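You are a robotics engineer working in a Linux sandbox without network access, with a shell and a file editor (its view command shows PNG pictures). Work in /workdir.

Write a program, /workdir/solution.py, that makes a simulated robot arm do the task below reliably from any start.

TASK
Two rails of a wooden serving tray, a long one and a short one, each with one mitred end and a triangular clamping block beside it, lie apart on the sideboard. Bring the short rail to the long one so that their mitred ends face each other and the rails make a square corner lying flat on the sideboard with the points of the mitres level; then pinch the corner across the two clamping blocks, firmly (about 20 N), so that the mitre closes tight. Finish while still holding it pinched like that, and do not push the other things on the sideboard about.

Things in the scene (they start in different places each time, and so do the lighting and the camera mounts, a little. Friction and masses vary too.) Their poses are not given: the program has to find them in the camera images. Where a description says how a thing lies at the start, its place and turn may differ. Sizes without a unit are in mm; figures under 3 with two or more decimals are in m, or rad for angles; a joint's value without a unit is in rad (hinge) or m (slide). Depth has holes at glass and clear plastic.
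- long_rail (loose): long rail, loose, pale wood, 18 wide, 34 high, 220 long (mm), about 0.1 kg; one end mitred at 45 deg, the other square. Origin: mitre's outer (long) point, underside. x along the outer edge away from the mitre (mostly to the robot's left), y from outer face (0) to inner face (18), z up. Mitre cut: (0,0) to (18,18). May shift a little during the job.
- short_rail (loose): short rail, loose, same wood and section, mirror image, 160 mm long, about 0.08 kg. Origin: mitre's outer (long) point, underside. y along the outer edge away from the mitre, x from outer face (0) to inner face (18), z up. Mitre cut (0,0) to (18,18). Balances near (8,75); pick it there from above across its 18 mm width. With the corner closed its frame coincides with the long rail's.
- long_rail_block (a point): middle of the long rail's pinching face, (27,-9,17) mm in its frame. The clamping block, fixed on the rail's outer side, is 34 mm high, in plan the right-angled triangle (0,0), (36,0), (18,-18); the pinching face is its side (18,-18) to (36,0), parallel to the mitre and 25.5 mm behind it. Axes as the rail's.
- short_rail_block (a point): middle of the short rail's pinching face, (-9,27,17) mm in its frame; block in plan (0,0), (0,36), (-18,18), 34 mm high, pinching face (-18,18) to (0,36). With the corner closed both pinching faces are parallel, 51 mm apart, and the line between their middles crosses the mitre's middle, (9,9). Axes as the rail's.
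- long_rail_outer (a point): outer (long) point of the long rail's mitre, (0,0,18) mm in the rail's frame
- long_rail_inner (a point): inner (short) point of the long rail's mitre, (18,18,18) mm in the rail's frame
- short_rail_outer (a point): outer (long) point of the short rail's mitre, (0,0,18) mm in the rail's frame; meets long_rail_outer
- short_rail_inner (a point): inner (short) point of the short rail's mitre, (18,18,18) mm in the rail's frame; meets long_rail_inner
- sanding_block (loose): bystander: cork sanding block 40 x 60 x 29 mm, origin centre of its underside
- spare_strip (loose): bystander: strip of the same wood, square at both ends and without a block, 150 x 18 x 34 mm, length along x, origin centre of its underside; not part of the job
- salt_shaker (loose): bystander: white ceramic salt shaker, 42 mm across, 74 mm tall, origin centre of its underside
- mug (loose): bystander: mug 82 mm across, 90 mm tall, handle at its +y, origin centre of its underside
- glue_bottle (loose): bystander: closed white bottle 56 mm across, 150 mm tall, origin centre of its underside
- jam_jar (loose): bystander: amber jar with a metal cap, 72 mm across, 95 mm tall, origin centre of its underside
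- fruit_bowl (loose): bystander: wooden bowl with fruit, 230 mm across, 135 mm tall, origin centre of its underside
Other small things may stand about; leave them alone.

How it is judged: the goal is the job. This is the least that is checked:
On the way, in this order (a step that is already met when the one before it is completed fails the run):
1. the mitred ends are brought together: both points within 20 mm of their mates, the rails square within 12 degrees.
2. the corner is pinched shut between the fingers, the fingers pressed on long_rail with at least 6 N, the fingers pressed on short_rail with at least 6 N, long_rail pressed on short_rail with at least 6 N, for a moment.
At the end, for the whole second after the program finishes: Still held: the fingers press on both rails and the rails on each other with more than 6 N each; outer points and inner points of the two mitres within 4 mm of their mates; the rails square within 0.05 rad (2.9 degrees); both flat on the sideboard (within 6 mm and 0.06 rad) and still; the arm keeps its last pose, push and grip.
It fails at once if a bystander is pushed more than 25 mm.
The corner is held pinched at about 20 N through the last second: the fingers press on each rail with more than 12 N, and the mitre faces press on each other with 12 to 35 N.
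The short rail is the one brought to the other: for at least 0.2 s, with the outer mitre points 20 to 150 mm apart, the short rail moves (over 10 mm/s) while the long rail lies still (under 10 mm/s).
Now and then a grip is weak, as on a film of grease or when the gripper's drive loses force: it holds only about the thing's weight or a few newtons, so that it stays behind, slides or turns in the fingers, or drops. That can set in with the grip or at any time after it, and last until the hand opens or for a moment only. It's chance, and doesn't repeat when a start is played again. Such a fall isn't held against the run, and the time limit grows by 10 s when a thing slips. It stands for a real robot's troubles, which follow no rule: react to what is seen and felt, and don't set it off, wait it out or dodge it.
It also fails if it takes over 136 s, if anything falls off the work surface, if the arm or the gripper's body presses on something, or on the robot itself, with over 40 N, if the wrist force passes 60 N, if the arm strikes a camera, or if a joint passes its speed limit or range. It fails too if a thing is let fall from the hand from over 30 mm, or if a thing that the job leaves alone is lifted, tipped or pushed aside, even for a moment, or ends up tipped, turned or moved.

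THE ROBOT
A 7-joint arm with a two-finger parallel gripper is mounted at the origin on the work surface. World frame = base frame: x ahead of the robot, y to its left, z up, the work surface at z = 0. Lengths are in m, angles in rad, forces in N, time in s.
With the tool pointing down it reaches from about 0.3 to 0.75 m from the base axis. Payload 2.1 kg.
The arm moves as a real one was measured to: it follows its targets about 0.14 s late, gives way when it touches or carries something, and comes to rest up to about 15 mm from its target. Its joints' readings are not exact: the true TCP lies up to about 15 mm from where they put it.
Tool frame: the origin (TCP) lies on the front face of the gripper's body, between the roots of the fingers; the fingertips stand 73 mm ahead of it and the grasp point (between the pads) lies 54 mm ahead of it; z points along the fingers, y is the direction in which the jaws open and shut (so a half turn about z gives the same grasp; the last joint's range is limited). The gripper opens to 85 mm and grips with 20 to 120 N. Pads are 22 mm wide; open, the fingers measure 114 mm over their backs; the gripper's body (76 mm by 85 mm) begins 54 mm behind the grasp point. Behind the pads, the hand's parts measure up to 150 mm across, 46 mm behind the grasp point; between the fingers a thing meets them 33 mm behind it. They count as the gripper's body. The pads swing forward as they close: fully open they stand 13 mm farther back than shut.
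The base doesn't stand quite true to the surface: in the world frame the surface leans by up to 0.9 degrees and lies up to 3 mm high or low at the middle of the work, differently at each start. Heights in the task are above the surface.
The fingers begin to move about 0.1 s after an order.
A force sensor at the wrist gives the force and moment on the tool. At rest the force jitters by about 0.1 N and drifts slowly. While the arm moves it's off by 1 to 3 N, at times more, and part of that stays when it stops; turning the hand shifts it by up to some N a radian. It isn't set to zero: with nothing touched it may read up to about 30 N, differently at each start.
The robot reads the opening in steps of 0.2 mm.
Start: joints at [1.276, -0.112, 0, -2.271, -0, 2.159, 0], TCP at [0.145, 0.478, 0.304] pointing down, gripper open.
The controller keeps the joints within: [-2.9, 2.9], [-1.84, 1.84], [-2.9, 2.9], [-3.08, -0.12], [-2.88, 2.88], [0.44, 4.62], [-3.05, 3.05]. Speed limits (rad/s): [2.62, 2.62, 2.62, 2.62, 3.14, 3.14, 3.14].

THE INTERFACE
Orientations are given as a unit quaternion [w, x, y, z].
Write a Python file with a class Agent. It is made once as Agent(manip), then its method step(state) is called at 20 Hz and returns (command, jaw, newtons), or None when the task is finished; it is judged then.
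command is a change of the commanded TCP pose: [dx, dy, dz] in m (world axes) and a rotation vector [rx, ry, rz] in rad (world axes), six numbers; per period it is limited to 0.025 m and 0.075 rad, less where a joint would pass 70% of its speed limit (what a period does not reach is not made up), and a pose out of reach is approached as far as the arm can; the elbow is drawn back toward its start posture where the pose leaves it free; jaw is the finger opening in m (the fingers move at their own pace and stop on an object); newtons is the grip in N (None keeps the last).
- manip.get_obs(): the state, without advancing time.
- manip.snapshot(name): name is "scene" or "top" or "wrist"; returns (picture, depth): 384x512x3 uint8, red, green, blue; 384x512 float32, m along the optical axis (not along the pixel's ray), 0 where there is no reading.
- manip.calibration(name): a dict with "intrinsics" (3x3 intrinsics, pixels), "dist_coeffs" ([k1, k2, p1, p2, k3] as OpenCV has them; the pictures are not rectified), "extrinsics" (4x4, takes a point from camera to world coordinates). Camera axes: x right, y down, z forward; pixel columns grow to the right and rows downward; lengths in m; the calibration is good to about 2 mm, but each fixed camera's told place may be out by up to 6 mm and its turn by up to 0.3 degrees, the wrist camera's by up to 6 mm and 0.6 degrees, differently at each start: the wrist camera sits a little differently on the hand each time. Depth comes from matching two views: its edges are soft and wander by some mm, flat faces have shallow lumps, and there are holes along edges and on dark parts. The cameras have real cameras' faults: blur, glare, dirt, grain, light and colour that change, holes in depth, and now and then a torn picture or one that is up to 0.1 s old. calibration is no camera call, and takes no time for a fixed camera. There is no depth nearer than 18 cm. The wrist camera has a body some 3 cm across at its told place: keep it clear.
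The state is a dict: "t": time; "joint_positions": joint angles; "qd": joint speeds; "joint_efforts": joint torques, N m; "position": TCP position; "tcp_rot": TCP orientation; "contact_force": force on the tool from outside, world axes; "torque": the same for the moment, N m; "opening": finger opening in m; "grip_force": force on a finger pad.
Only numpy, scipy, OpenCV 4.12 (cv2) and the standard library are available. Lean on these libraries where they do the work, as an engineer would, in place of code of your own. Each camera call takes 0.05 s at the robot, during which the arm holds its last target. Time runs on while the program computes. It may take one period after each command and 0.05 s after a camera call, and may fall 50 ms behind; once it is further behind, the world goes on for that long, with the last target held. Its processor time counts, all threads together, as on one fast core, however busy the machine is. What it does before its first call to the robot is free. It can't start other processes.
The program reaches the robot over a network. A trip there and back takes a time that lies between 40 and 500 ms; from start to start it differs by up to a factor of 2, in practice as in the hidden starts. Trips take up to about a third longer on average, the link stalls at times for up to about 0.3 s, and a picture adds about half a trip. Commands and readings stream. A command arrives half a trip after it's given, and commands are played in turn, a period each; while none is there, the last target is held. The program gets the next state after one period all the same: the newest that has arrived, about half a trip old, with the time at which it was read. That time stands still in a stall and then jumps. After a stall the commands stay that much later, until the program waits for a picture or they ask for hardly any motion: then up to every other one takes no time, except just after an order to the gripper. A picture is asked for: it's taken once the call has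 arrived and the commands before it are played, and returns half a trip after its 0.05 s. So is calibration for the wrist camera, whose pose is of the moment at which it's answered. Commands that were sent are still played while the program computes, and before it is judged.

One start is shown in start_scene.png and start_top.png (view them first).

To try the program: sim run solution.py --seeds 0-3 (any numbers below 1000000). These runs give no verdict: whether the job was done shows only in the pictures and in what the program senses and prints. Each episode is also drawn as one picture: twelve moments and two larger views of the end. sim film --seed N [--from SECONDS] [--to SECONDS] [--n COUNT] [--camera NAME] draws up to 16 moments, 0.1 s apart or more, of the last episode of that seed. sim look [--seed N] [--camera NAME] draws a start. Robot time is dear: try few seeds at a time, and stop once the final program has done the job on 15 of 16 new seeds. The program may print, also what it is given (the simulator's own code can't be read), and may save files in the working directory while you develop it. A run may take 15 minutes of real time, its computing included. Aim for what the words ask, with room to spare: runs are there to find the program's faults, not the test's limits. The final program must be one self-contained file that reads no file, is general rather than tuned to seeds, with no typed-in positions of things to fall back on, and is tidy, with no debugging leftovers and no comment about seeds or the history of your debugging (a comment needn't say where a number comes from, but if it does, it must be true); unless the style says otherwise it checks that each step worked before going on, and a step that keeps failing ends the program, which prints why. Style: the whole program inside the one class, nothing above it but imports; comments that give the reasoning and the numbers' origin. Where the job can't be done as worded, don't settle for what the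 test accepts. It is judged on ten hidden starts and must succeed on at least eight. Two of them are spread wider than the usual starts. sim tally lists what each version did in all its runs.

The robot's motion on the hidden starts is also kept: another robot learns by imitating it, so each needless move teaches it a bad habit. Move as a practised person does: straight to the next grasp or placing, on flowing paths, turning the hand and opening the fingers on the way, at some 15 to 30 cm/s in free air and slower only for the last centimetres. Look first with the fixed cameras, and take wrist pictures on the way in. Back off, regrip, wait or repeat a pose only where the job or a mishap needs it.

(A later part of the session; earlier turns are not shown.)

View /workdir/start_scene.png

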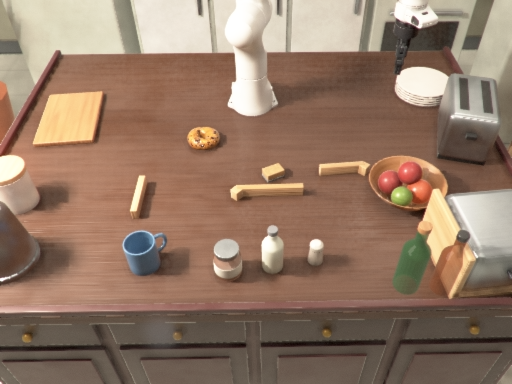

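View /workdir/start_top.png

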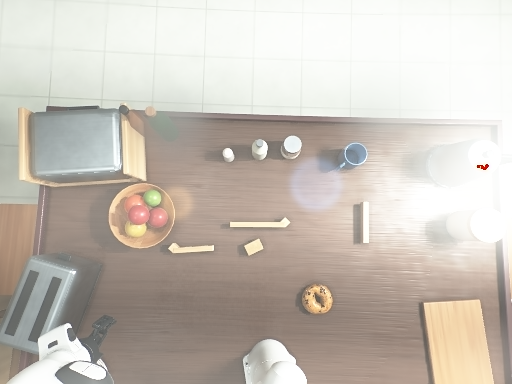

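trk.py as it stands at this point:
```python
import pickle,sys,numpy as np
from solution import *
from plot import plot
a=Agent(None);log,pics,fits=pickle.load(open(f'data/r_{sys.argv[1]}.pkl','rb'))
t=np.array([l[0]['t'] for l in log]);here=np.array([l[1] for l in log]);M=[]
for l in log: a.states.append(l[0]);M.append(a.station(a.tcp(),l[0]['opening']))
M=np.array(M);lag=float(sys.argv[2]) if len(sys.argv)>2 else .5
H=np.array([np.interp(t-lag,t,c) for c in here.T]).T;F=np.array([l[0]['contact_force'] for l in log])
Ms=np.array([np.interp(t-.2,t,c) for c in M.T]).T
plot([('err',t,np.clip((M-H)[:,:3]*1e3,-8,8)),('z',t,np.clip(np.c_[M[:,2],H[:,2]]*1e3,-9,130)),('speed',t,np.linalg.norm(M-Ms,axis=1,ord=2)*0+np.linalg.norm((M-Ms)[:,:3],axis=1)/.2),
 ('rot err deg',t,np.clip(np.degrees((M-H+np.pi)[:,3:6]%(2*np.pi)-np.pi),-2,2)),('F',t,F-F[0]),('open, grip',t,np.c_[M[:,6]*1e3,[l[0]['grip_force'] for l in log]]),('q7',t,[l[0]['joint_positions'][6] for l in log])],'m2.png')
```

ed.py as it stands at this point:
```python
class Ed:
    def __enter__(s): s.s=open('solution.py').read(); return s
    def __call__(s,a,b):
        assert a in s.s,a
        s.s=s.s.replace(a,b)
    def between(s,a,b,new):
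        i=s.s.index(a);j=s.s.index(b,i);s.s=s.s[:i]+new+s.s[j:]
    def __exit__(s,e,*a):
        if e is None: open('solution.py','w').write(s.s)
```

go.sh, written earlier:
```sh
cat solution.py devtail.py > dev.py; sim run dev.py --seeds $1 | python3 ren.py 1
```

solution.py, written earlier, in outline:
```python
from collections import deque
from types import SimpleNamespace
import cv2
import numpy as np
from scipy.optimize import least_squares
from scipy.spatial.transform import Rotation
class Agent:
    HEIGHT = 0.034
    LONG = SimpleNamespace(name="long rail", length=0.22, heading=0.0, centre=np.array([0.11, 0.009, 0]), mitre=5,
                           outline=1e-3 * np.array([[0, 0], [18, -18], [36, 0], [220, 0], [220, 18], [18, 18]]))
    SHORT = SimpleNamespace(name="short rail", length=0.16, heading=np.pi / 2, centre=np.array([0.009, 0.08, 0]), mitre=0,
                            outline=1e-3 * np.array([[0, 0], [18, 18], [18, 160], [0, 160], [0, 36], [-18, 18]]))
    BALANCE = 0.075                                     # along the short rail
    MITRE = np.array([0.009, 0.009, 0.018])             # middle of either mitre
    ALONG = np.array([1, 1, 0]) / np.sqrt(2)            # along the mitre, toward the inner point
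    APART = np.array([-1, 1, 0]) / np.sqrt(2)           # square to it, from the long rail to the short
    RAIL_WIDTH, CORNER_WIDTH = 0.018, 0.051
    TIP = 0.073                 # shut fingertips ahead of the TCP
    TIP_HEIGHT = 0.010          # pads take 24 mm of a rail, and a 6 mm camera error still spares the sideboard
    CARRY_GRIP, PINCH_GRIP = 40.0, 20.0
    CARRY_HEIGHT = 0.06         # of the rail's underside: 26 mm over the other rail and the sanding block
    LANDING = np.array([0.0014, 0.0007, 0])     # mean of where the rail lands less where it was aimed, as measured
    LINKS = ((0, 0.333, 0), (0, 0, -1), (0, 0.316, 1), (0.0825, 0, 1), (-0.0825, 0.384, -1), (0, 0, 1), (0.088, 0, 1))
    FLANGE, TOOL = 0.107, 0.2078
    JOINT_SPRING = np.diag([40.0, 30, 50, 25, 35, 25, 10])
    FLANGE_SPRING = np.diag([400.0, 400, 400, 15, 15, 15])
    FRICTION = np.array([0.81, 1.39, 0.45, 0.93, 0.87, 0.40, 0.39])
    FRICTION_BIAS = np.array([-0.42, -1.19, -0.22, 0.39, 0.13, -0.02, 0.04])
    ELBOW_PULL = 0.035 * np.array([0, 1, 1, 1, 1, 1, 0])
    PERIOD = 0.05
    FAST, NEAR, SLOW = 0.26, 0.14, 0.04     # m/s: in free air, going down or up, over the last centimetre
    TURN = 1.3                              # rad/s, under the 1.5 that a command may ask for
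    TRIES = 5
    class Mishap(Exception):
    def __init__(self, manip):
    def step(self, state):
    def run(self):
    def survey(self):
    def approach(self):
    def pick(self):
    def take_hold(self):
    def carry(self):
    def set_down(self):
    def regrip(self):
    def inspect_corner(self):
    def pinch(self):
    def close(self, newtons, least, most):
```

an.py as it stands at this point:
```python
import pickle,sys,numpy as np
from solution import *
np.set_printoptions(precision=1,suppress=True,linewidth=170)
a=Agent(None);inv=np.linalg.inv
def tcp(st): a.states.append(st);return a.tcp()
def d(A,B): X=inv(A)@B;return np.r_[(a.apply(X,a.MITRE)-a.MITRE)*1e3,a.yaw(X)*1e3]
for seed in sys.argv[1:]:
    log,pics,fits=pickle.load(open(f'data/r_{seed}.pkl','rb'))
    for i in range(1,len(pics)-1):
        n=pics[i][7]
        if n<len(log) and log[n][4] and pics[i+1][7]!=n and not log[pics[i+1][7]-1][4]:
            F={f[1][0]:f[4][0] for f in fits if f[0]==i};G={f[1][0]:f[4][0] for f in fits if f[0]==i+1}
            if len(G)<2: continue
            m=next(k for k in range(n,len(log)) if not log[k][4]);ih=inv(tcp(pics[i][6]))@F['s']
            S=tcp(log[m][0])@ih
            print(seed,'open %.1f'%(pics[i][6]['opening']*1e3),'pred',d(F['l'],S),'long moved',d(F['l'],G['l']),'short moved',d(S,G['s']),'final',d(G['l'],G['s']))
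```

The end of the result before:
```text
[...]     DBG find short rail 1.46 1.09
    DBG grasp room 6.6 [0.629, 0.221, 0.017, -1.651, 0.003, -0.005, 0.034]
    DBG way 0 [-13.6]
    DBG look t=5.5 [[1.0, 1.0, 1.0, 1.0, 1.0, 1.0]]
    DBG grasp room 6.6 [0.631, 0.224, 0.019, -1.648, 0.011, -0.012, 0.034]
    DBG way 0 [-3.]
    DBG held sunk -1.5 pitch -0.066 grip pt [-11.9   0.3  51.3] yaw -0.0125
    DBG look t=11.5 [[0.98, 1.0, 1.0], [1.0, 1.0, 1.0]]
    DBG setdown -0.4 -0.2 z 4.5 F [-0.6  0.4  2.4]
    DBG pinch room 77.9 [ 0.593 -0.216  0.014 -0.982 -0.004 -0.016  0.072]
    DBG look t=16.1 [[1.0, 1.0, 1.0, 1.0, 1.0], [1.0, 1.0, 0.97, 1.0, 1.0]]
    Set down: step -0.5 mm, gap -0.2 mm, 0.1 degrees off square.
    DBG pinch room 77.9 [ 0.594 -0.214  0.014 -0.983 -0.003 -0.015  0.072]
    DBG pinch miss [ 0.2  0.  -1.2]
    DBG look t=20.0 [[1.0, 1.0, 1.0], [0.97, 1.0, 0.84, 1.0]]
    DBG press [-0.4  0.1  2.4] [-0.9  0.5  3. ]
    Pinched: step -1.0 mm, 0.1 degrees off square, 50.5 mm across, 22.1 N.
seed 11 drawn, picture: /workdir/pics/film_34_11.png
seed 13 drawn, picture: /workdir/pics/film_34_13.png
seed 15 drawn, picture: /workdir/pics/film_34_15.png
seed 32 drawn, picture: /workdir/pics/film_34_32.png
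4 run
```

```bash
cd /workdir; python3 an.py 13 15 11 32; python3 trk.py 11 .6; cat > z.py <<'E'
import pickle,sys,numpy as np,cv2
from solution import Agent
a=Agent(None);o=[]
for seed in sys.argv[1:]:
    log,pics,fits=pickle.load(open(f'data/r_{seed}.pkl','rb'))
    f=[f for f in fits if f[3].get('pitch')][0];p=pics[f[0]];v=a.make_view(*p[:5]);v.hidden=p[5]*0
    a.states.append(p[6])
    for part in a.hand_parts(p[6]['opening']): a.hide(v,a.apply(a.tcp(),part))
    e=a.edges(v,a.SHORT,f[4][0],.004,False);pts,st=a.trace(v,e,2)
    b=cv2.resize(p[0][110:310,240:330,::-1],None,fx=4,fy=4,interpolation=cv2.INTER_CUBIC)
    for q,z in zip(pts,e.points[:,2]):cv2.circle(b,np.int32(((q-[240,110])*4+1.5)*8),12,(0,0,255) if z>.03 else (255,0,0),-1,cv2.LINE_AA,3)
    o.append(b)
cv2.imwrite('m.png',np.hstack(o))
E
python3 z.py 32 11 5 4 13
```

View /workdir/m.png

View /workdir/m2.png

```text
13 open 21.2 pred [-11.1  10.1   9.9   1.3] long moved [ 0.8 -3.1 -0.5  3.3] short moved [ 12.4 -13.4 -10.4  -5.4] final [ 0.5 -0.2 -0.  -7.4]
15 open 19.5 pred [-8.5 10.6  4.5  0.4] long moved [ 1.4 -3.1 -0.8  9.5] short moved [  8.9 -14.2  -5.2  -2.8] final [ -1.   -0.4  -0.  -11.9]
11 open 17.5 pred [-2.2  0.2 -2.   0.1] long moved [-1.4 -2.7 -1.1 14.2] short moved [-0.5 -1.1  0.8 -6.4] final [ -1.2   1.8  -0.  -20.5]
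32 open 17.1 pred [-2.2 -0.4  2.5 -2.8] long moved [ 0.6 -0.5 -0.1 -3.5] short moved [ 2.6 -0.5 -2.6  1.3] final [-0.2 -0.5 -0.   2. ]
```

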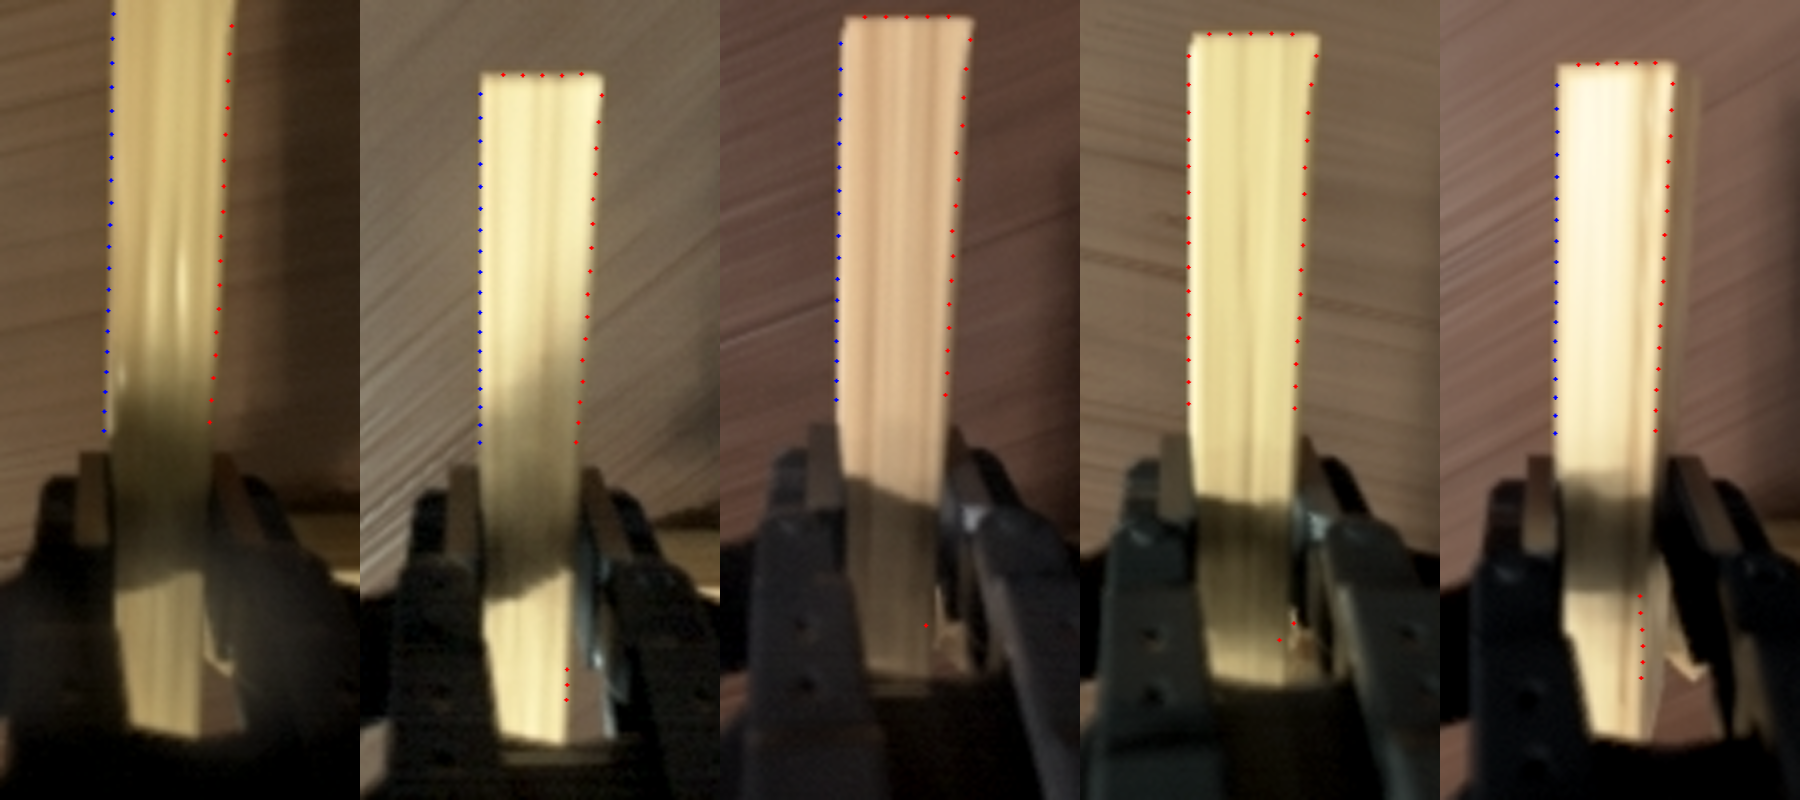

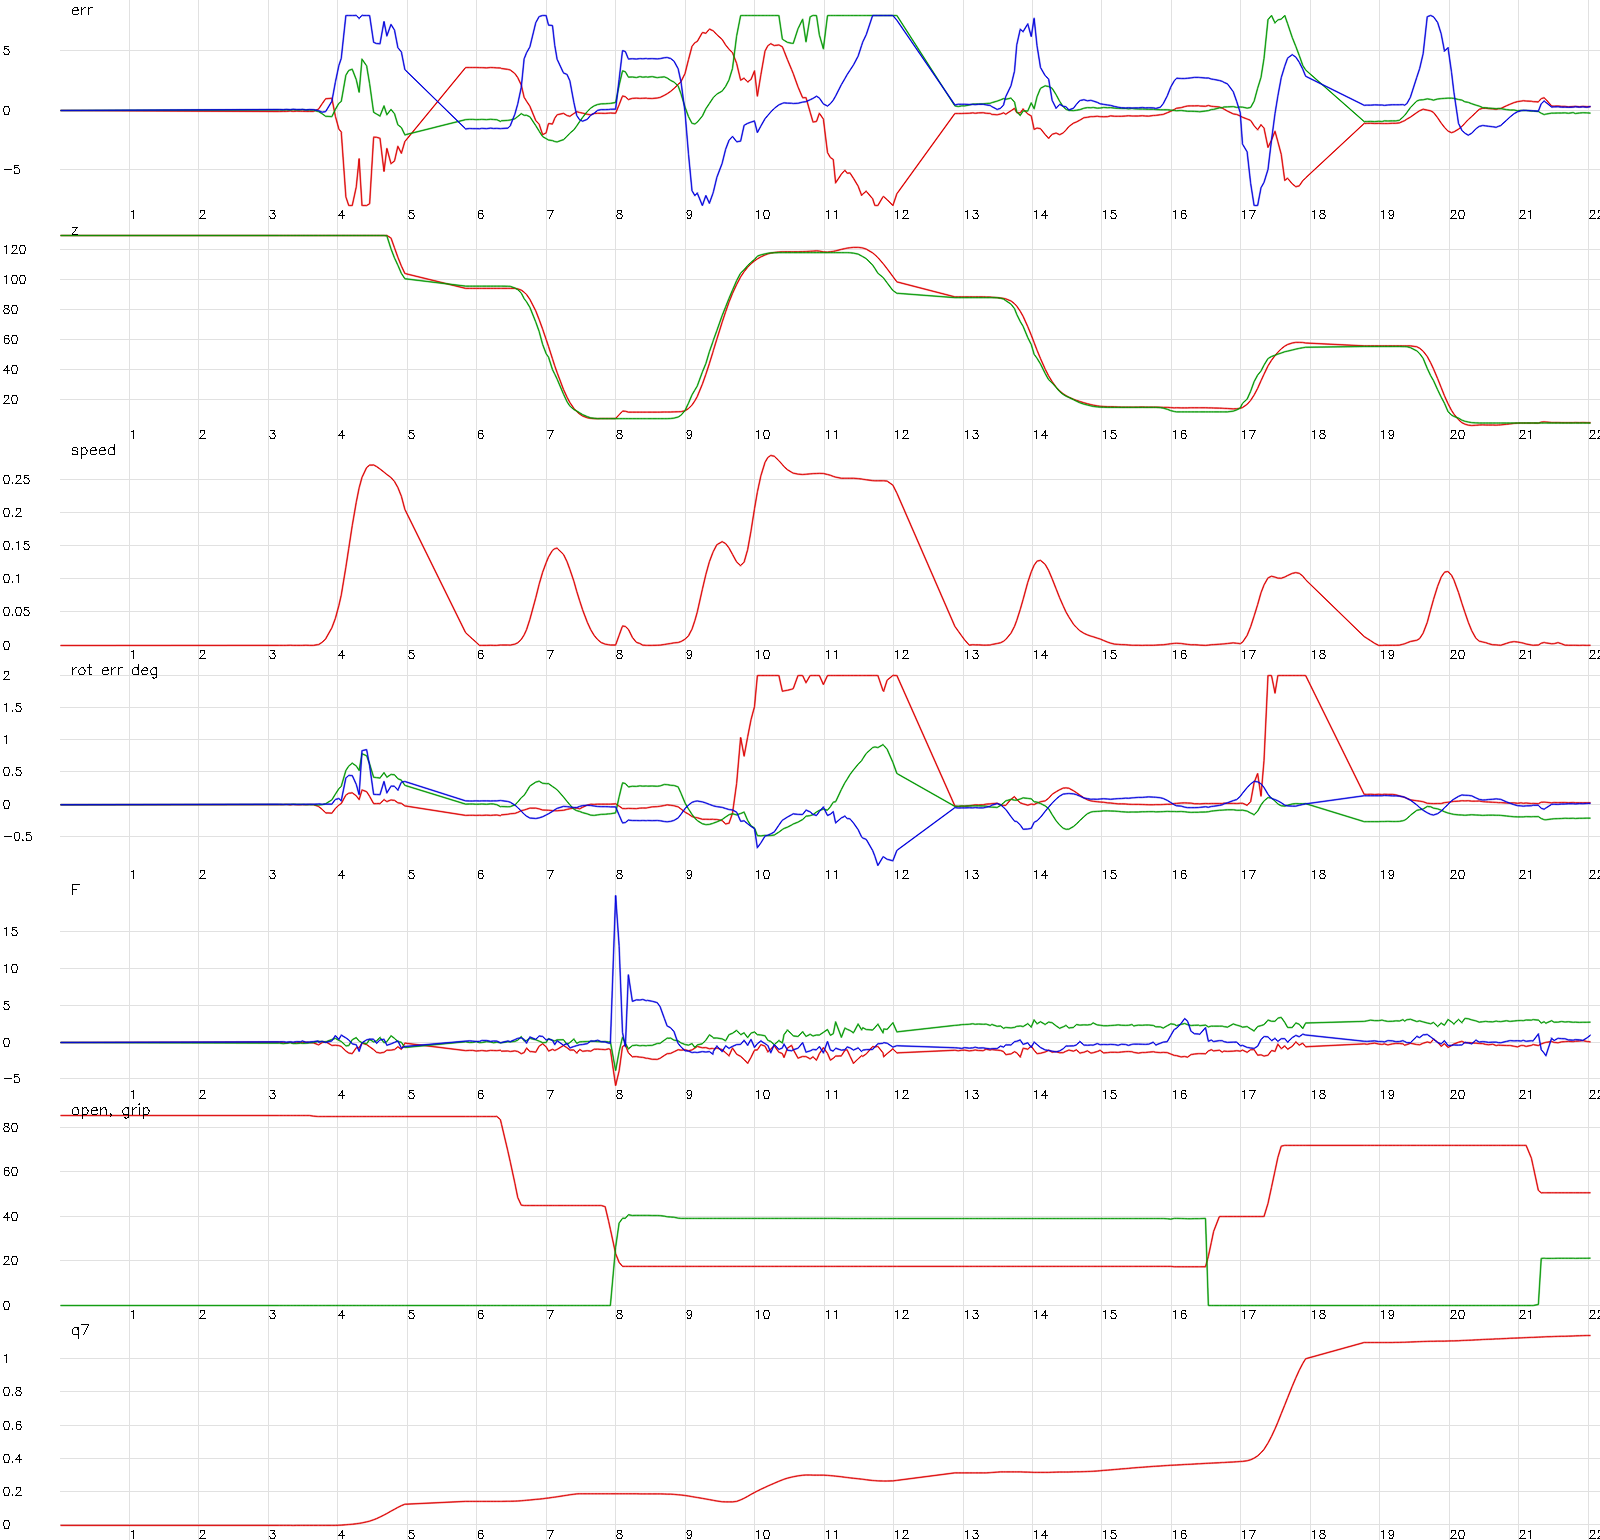

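```bash
cd /workdir; python3 - <<'E'
from ed import Ed
with Ed() as r:
    r("if sunk < -0.004 or abs(change[2, 1]) > 0.05:","if sunk < -0.005 or abs(change[2, 1]) > 0.1:")
    r("""Its height and pitch show only faintly, in its width, so they are taken from
        the grasp unless the picture clearly says that it has slid or turned.""","""Its height and pitch show only faintly, in its width (to 4 mm and 0.07 rad), so
        they are taken from the grasp unless the picture says that it has slid down or turned by more.""")
    r("{goal.round(3)}","{[round(float(x),3) for x in goal]}")
E
bash go.sh 100-107 > o.txt; grep -vE "DBG (find|mount|pinch room|grasp)|printed|drawn|^    1799" o.txt
```

```text
seed 100: ran (65.54 s, 3.13 s of it while the program computed)
  peaks (forces smoothed over 0.04 s; joint_speed as a share of its limit): {'wrist_N': 5.42, 'joint_speed': 0.38}
    DBG way 0 [-46.5]
    DBG look t=5.2 [[1.0, 1.0, 1.0, 1.0, 1.0, 1.0]]
    DBG way 0 [-4.2]
    DBG held sunk 0.4 pitch 0.012 grip pt [ 1.4  0.  48. ] yaw -0.0042
    DBG look t=11.4 [[0.47, 1.0, 0.78], [1.0, 1.0, 1.0]]
    DBG held sunk 0.1 pitch 0.012 grip pt [ 1.4  0.  48.3] yaw -0.0042
    DBG look t=12.1 [[0.53, 1.0, 0.8], [1.0, 1.0, 1.0]]
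    DBG held sunk 0.4 pitch 0.011 grip pt [ 1.4  0.  48. ] yaw -0.0040
    DBG look t=12.7 [[0.53, 1.0, 0.75], [1.0, 1.0, 1.0]]
    12.7 s: the wrist camera does not show the short rail where it should be.
    DBG way 0 [-33.2]
    DBG look t=19.2 [[1.0, 1.0, 1.0, 1.0, 1.0, 1.0]]
    DBG way 0 [-11.6]
    DBG held sunk 1.3 pitch 0.025 grip pt [ 1.3 -0.1 47.6] yaw -0.0013
    DBG look t=23.4 [[0.52, 1.0, 0.77], [1.0, 1.0, 1.0]]
    DBG held sunk 0.8 pitch 0.035 grip pt [ 1.2 -0.2 48.1] yaw 0.0001
    DBG look t=24.0 [[0.47, 1.0, 0.77], [1.0, 1.0, 1.0]]
    DBG held sunk 1.0 pitch 0.030 grip pt [ 1.3 -0.1 47.9] yaw -0.0008
    DBG look t=24.7 [[0.47, 1.0, 0.69], [1.0, 1.0, 1.0]]
    24.7 s: the wrist camera does not show the short rail where it should be.
    DBG way 0 [-33.3]
    DBG look t=30.8 [[1.0, 1.0, 1.0, 1.0, 1.0, 1.0]]
    DBG way 0 [-9.8]
    DBG held sunk 1.6 pitch 0.018 grip pt [ 0.9 -0.  47.5] yaw -0.0016
    DBG look t=35.0 [[0.47, 1.0, 0.77], [1.0, 1.0, 1.0]]
    DBG held sunk 1.7 pitch 0.016 grip pt [ 0.8  0.  47.3] yaw -0.0024
    DBG look t=35.6 [[0.59, 1.0, 0.76], [1.0, 1.0, 1.0]]
    DBG held sunk 1.8 pitch 0.020 grip pt [ 0.9  0.  47.3] yaw -0.0013
    DBG look t=36.2 [[0.47, 1.0, 0.74], [1.0, 1.0, 1.0]]
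    36.2 s: the wrist camera does not show the short rail where it should be.
    DBG way 0 [-30.9]
    DBG look t=42.3 [[1.0, 1.0, 1.0, 1.0, 1.0, 1.0]]
    DBG way 0 [-9.8]
    DBG held sunk -1.0 pitch 0.054 grip pt [ 0.9  1.1 49.9] yaw -0.0174
    DBG look t=46.5 [[0.56, 1.0, 0.75], [1.0, 1.0, 1.0]]
    DBG held sunk 1.4 pitch 0.019 grip pt [ 1.  -0.  47.4] yaw -0.0019
    DBG look t=47.1 [[0.47, 1.0, 0.76], [1.0, 1.0, 1.0]]
    DBG held sunk 1.6 pitch 0.016 grip pt [ 1.   0.  47.2] yaw -0.0021
    DBG look t=47.8 [[0.47, 1.0, 0.71], [1.0, 1.0, 1.0]]
    47.8 s: the wrist camera does not show the short rail where it should be.
    DBG way 0 [-30.9]
    DBG look t=53.9 [[1.0, 1.0, 1.0, 1.0, 1.0, 1.0]]
    DBG way 0 [-9.8]
    DBG held sunk -1.0 pitch 0.059 grip pt [ 0.9  1.  49.9] yaw -0.0147
    DBG look t=58.2 [[0.59, 1.0, 0.74], [1.0, 1.0, 1.0]]
    DBG held sunk -1.2 pitch 0.059 grip pt [ 0.9  1.  50.1] yaw -0.0146
    DBG look t=58.8 [[0.47, 1.0, 0.74], [1.0, 1.0, 1.0]]
    DBG held sunk 1.6 pitch 0.023 grip pt [ 0.8  0.2 47.3] yaw -0.0032
    DBG look t=59.4 [[0.47, 1.0, 0.73], [1.0, 1.0, 1.0]]
    59.4 s: the wrist camera does not show the short rail where it should be.
    Stopped: the corner is not pinched after 5 tries.
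seed 101: ran (23.76 s, 1.0 s of it while the program computed)
  peaks (forces smoothed over 0.04 s; joint_speed as a share of its limit): {'wrist_N': 4.95, 'joint_speed': 0.51}
    DBG way 0 [-81.4]
    DBG look t=6.5 [[1.0, 1.0, 1.0, 1.0, 1.0, 1.0]]
    DBG way 0 [-0.3]
    DBG held sunk 4.1 pitch -0.003 grip pt [ 0.3  0.1 45.3] yaw 0.0031
    DBG look t=12.6 [[0.8, 1.0, 1.0], [1.0, 1.0, 1.0]]
    DBG setdown -0.4 0.5 z 1.0 F [0.4 0.5 0.6]
    DBG look t=17.9 [[1.0, 1.0, 1.0, 1.0, 1.0], [1.0, 1.0, 1.0, 1.0, 1.0]]
    Set down: step -0.3 mm, gap 0.5 mm, 0.0 degrees off square.
    DBG pinch miss [ 0.3 -0.7 -0.5]
    DBG look t=22.2 [[1.0, 1.0, 1.0], [0.99, 1.0, 1.0, 1.0]]
    DBG press [-0.7 -0.3  0.4] [-1.8 -0.   4.1]
    Pinched: step 0.6 mm, -0.0 degrees off square, 50.5 mm across, 22.6 N.
seed 102: ran (22.37 s, 0.96 s of it while the program computed)
  peaks (forces smoothed over 0.04 s; joint_speed as a share of its limit): {'wrist_N': 4.89, 'joint_speed': 0.47}
    DBG way 0 [-39.5]
    DBG look t=5.3 [[1.0, 1.0, 1.0, 1.0, 1.0, 1.0]]
    DBG way 0 [-6.3]
    DBG held sunk 5.1 pitch 0.001 grip pt [ 1.5  1.  44.5] yaw -0.0011
    DBG look t=11.5 [[1.0, 1.0, 1.0], [1.0, 1.0, 1.0]]
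    DBG setdown -0.8 -0.5 z 2.0 F [-1.4  1.2  3.5]
    DBG look t=16.7 [[1.0, 1.0, 1.0, 1.0, 0.98], [0.99, 1.0, 1.0, 0.87, 1.0]]
    Set down: step -2.0 mm, gap -0.2 mm, -0.1 degrees off square.
    DBG pinch miss [ 0.1  0.1 -1.4]
    DBG look t=20.8 [[1.0, 1.0, 0.96], [0.86, 1.0, 0.94, 1.0]]
    DBG press [-0.5  0.2  1.6] [-1.3  0.4  3.4]
    Pinched: step -2.1 mm, 0.1 degrees off square, 50.5 mm across, 22.7 N.
seed 103: ran (22.07 s, 0.94 s of it while the program computed)
  peaks (forces smoothed over 0.04 s; joint_speed as a share of its limit): {'wrist_N': 4.4, 'joint_speed': 0.39}
    DBG way 0 [-15.]
    DBG look t=5.2 [[1.0, 1.0, 1.0, 1.0, 1.0, 1.0]]
    DBG way 3 [ 1.7  1.8  0.  -2. ]
    DBG held sunk 0.5 pitch 0.044 grip pt [-0.7  1.3 48.3] yaw -0.0040
    DBG look t=11.6 [[0.98, 1.0, 1.0], [1.0, 1.0, 1.0]]
    DBG setdown -0.4 1.4 z 1.8 F [0.2 0.6 1.6]
    DBG look t=16.3 [[1.0, 1.0, 1.0, 1.0, 1.0], [1.0, 1.0, 1.0, 1.0, 1.0]]
    Set down: step 0.5 mm, gap 0.2 mm, 0.3 degrees off square.
    DBG pinch miss [ 0.2  0.2 -1.3]
    DBG look t=20.5 [[1.0, 1.0, 1.0], [1.0, 1.0, 1.0, 1.0]]
    DBG press [-0.5  0.1 -0.3] [-1.3  0.2  3. ]
    Pinched: step 0.1 mm, 0.1 degrees off square, 50.5 mm across, 22.9 N.
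seed 104: ran (20.39 s, 0.94 s of it while the program computed)
  peaks (forces smoothed over 0.04 s; joint_speed as a share of its limit): {'wrist_N': 5.27, 'joint_speed': 0.38}
    DBG way 0 [-100.6]
    DBG look t=5.0 [[1.0, 1.0, 1.0, 1.0, 1.0, 1.0]]
    DBG way 0 [-3.5]
    DBG held sunk -2.0 pitch 0.059 grip pt [-0.3  0.3 51.8] yaw 0.0012
    DBG look t=10.4 [[0.92, 1.0, 1.0], [1.0, 1.0, 1.0]]
    DBG setdown -0.1 -0.3 z 1.6 F [-0.9  0.5  1.6]
    DBG look t=15.1 [[1.0, 1.0, 1.0, 1.0, 0.98], [1.0, 1.0, 1.0, 1.0, 1.0]]
    Set down: step 0.8 mm, gap 0.5 mm, -0.3 degrees off square.
    DBG pinch miss [ 0.1  0.2 -1.3]
    DBG look t=18.9 [[1.0, 1.0, 1.0], [0.93, 1.0, 0.95, 1.0]]
    DBG press [-1.1  0.5  2.6] [-1.5  0.6  3.3]
    Pinched: step 0.9 mm, -0.1 degrees off square, 50.5 mm across, 22.8 N.
seed 105: ran (68.59 s, 2.91 s of it while the program computed)
  peaks (forces smoothed over 0.04 s; joint_speed as a share of its limit): {'wrist_N': 8.51, 'joint_speed': 0.27}
    DBG way 0 [-97.6]
    DBG look t=5.5 [[1.0, 1.0, 1.0, 1.0, 1.0, 1.0]]
    DBG way 2 [  0.3   0.2 -10.9]
    DBG held sunk 5.3 pitch 0.054 grip pt [ 0.3 -0.  44. ] yaw 0.0109
    DBG look t=11.8 [[1.0, 1.0, 0.22], [1.0, 1.0, 1.0]]
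    DBG held sunk 5.3 pitch 0.054 grip pt [ 0.3 -0.  43.9] yaw 0.0109
    DBG look t=12.6 [[1.0, 1.0, 0.21], [1.0, 1.0, 1.0]]
    DBG held sunk 5.3 pitch 0.052 grip pt [ 0.3 -0.1 43.9] yaw 0.0116
    DBG look t=13.4 [[0.97, 1.0, 0.2], [1.0, 1.0, 1.0]]
    13.4 s: the wrist camera does not show the short rail where it should be.
    DBG way 0 [-24.]
    DBG look t=19.6 [[1.0, 1.0, 1.0, 1.0, 1.0, 1.0]]
    DBG way 0 [1.  2.8 1.4 2.8 2.7 2.8 2.8 2.8 2.8 2.8 2.8 2.8 2.8 2.8]
    DBG held sunk 5.8 pitch 0.040 grip pt [-0.1  0.1 43.6] yaw 0.0103
    DBG look t=24.3 [[0.99, 1.0, 0.24], [1.0, 1.0, 1.0]]
    DBG held sunk 5.7 pitch 0.041 grip pt [-0.1  0.2 43.7] yaw 0.0100
    DBG look t=25.1 [[0.99, 1.0, 0.18], [1.0, 1.0, 1.0]]
    DBG held sunk 5.9 pitch 0.037 grip pt [-0.   0.1 43.5] yaw 0.0101
    DBG look t=25.9 [[0.94, 1.0, 0.12], [1.0, 1.0, 1.0]]
    25.9 s: the wrist camera does not show the short rail where it should be.
    DBG way 0 [-22.]
    DBG look t=32.0 [[1.0, 1.0, 1.0, 1.0, 1.0, 1.0]]
    DBG way 0 [-0.1]
    DBG held sunk 6.5 pitch 0.052 grip pt [ 1.5  0.1 43. ] yaw 0.0130
    DBG look t=36.5 [[1.0, 1.0, 0.0], [1.0, 1.0, 1.0]]
    DBG held sunk 6.4 pitch 0.055 grip pt [ 1.4  0.1 43.1] yaw 0.0136
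    DBG look t=37.3 [[1.0, 1.0, 0.0], [1.0, 1.0, 1.0]]
    DBG held sunk 6.7 pitch 0.044 grip pt [ 1.5  0.2 42.7] yaw 0.0120
    DBG look t=38.0 [[0.95, 1.0, 0.0], [1.0, 1.0, 1.0]]
    38.0 s: the wrist camera does not show the short rail where it should be.
    DBG way 0 [-22.]
    DBG look t=44.1 [[1.0, 1.0, 1.0, 1.0, 1.0, 1.0]]
    DBG way 0 [1.  1.6 1.5 1.6 1.6 1.6 1.6 1.6 1.6 1.6 1.6 1.6 1.6 1.6]
    DBG held sunk 5.9 pitch 0.042 grip pt [ 0.4  0.  43.6] yaw 0.0108
    DBG look t=48.5 [[1.0, 1.0, 0.06], [1.0, 1.0, 1.0]]
    DBG held sunk 5.8 pitch 0.043 grip pt [ 0.4  0.1 43.7] yaw 0.0095
    DBG look t=49.4 [[1.0, 1.0, 0.06], [1.0, 1.0, 1.0]]
    DBG held sunk 5.9 pitch 0.040 grip pt [ 0.4  0.1 43.6] yaw 0.0098
    DBG look t=50.2 [[0.95, 1.0, 0.17], [1.0, 1.0, 1.0]]
    50.2 s: the wrist camera does not show the short rail where it should be.
    DBG way 0 [-22.]
    DBG look t=56.3 [[1.0, 1.0, 1.0, 1.0, 1.0, 1.0]]
    DBG way 0 [1.  1.6 1.5 1.6 1.6 1.6 1.6 1.6 1.6 1.6 1.6 1.6 1.6 1.6]
    DBG held sunk 6.0 pitch 0.048 grip pt [-0.1  0.2 43.4] yaw 0.0130
    DBG look t=60.8 [[1.0, 1.0, 0.06], [1.0, 1.0, 1.0]]
    DBG held sunk 6.0 pitch 0.049 grip pt [-0.1  0.2 43.5] yaw 0.0134
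    DBG look t=61.6 [[1.0, 1.0, 0.06], [1.0, 1.0, 1.0]]
    DBG held sunk 6.1 pitch 0.042 grip pt [-0.1  0.2 43.3] yaw 0.0121
    DBG look t=62.5 [[0.95, 1.0, 0.06], [1.0, 1.0, 1.0]]
    62.5 s: the wrist camera does not show the short rail where it should be.
    Stopped: the corner is not pinched after 5 tries.
seed 106: ran (22.97 s, 0.88 s of it while the program computed)
  peaks (forces smoothed over 0.04 s; joint_speed as a share of its limit): {'wrist_N': 4.83, 'joint_speed': 0.39}
    DBG way 0 [-108.1]
    DBG look t=5.7 [[1.0, 1.0, 1.0, 1.0, 1.0, 1.0]]
    DBG way 0 [-2.9]
    DBG held sunk 2.7 pitch 0.032 grip pt [ 0.5 -0.1 47. ] yaw -0.0039
    DBG look t=11.9 [[1.0, 1.0, 1.0], [1.0, 1.0, 1.0]]
    DBG setdown -0.4 -0.9 z 3.2 F [-1.1  0.1  3.8]
    DBG look t=17.0 [[1.0, 1.0, 1.0, 1.0, 1.0], [0.99, 1.0, 1.0, 1.0, 1.0]]
    Set down: step -2.0 mm, gap -0.3 mm, 0.3 degrees off square.
    DBG pinch miss [-0.   0.2 -1.8]
    DBG look t=21.4 [[1.0, 1.0, 1.0], [0.97, 1.0, 1.0, 1.0]]
    DBG press [0.1 0.4 0.7] [-0.6  0.6  2.4]
    Pinched: step -2.2 mm, 0.1 degrees off square, 50.5 mm across, 21.8 N.
seed 107: ran (23.61 s, 1.0 s of it while the program computed)
  peaks (forces smoothed over 0.04 s; joint_speed as a share of its limit): {'wrist_N': 4.69, 'joint_speed': 0.41}
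    DBG way 0 [-105.8]
    DBG look t=6.1 [[1.0, 1.0, 1.0, 0.87, 1.0, 1.0]]
    DBG way 2 [  0.8   0.7 -12.8]
    DBG held sunk -0.4 pitch 0.045 grip pt [ 1.3  0.6 49.6] yaw 0.0011
    DBG look t=12.4 [[0.86, 1.0, 1.0], [1.0, 1.0, 1.0]]
    DBG setdown -0.4 -0.2 z 1.9 F [-0.3  1.2  2.4]
    DBG look t=17.7 [[1.0, 1.0, 1.0, 1.0, 0.88], [1.0, 1.0, 1.0, 1.0, 1.0]]
    Set down: step -0.8 mm, gap 0.6 mm, 0.3 degrees off square.
    DBG pinch miss [ 0.1  0.3 -1.2]
    DBG look t=22.0 [[1.0, 1.0, 0.87], [0.98, 1.0, 0.98, 1.0]]
    DBG press [-0.4 -0.1  0.4] [-1.1  0.3  3.5]
    Pinched: step 0.0 mm, 0.0 degrees off square, 50.5 mm across, 22.4 N.
8 run
```

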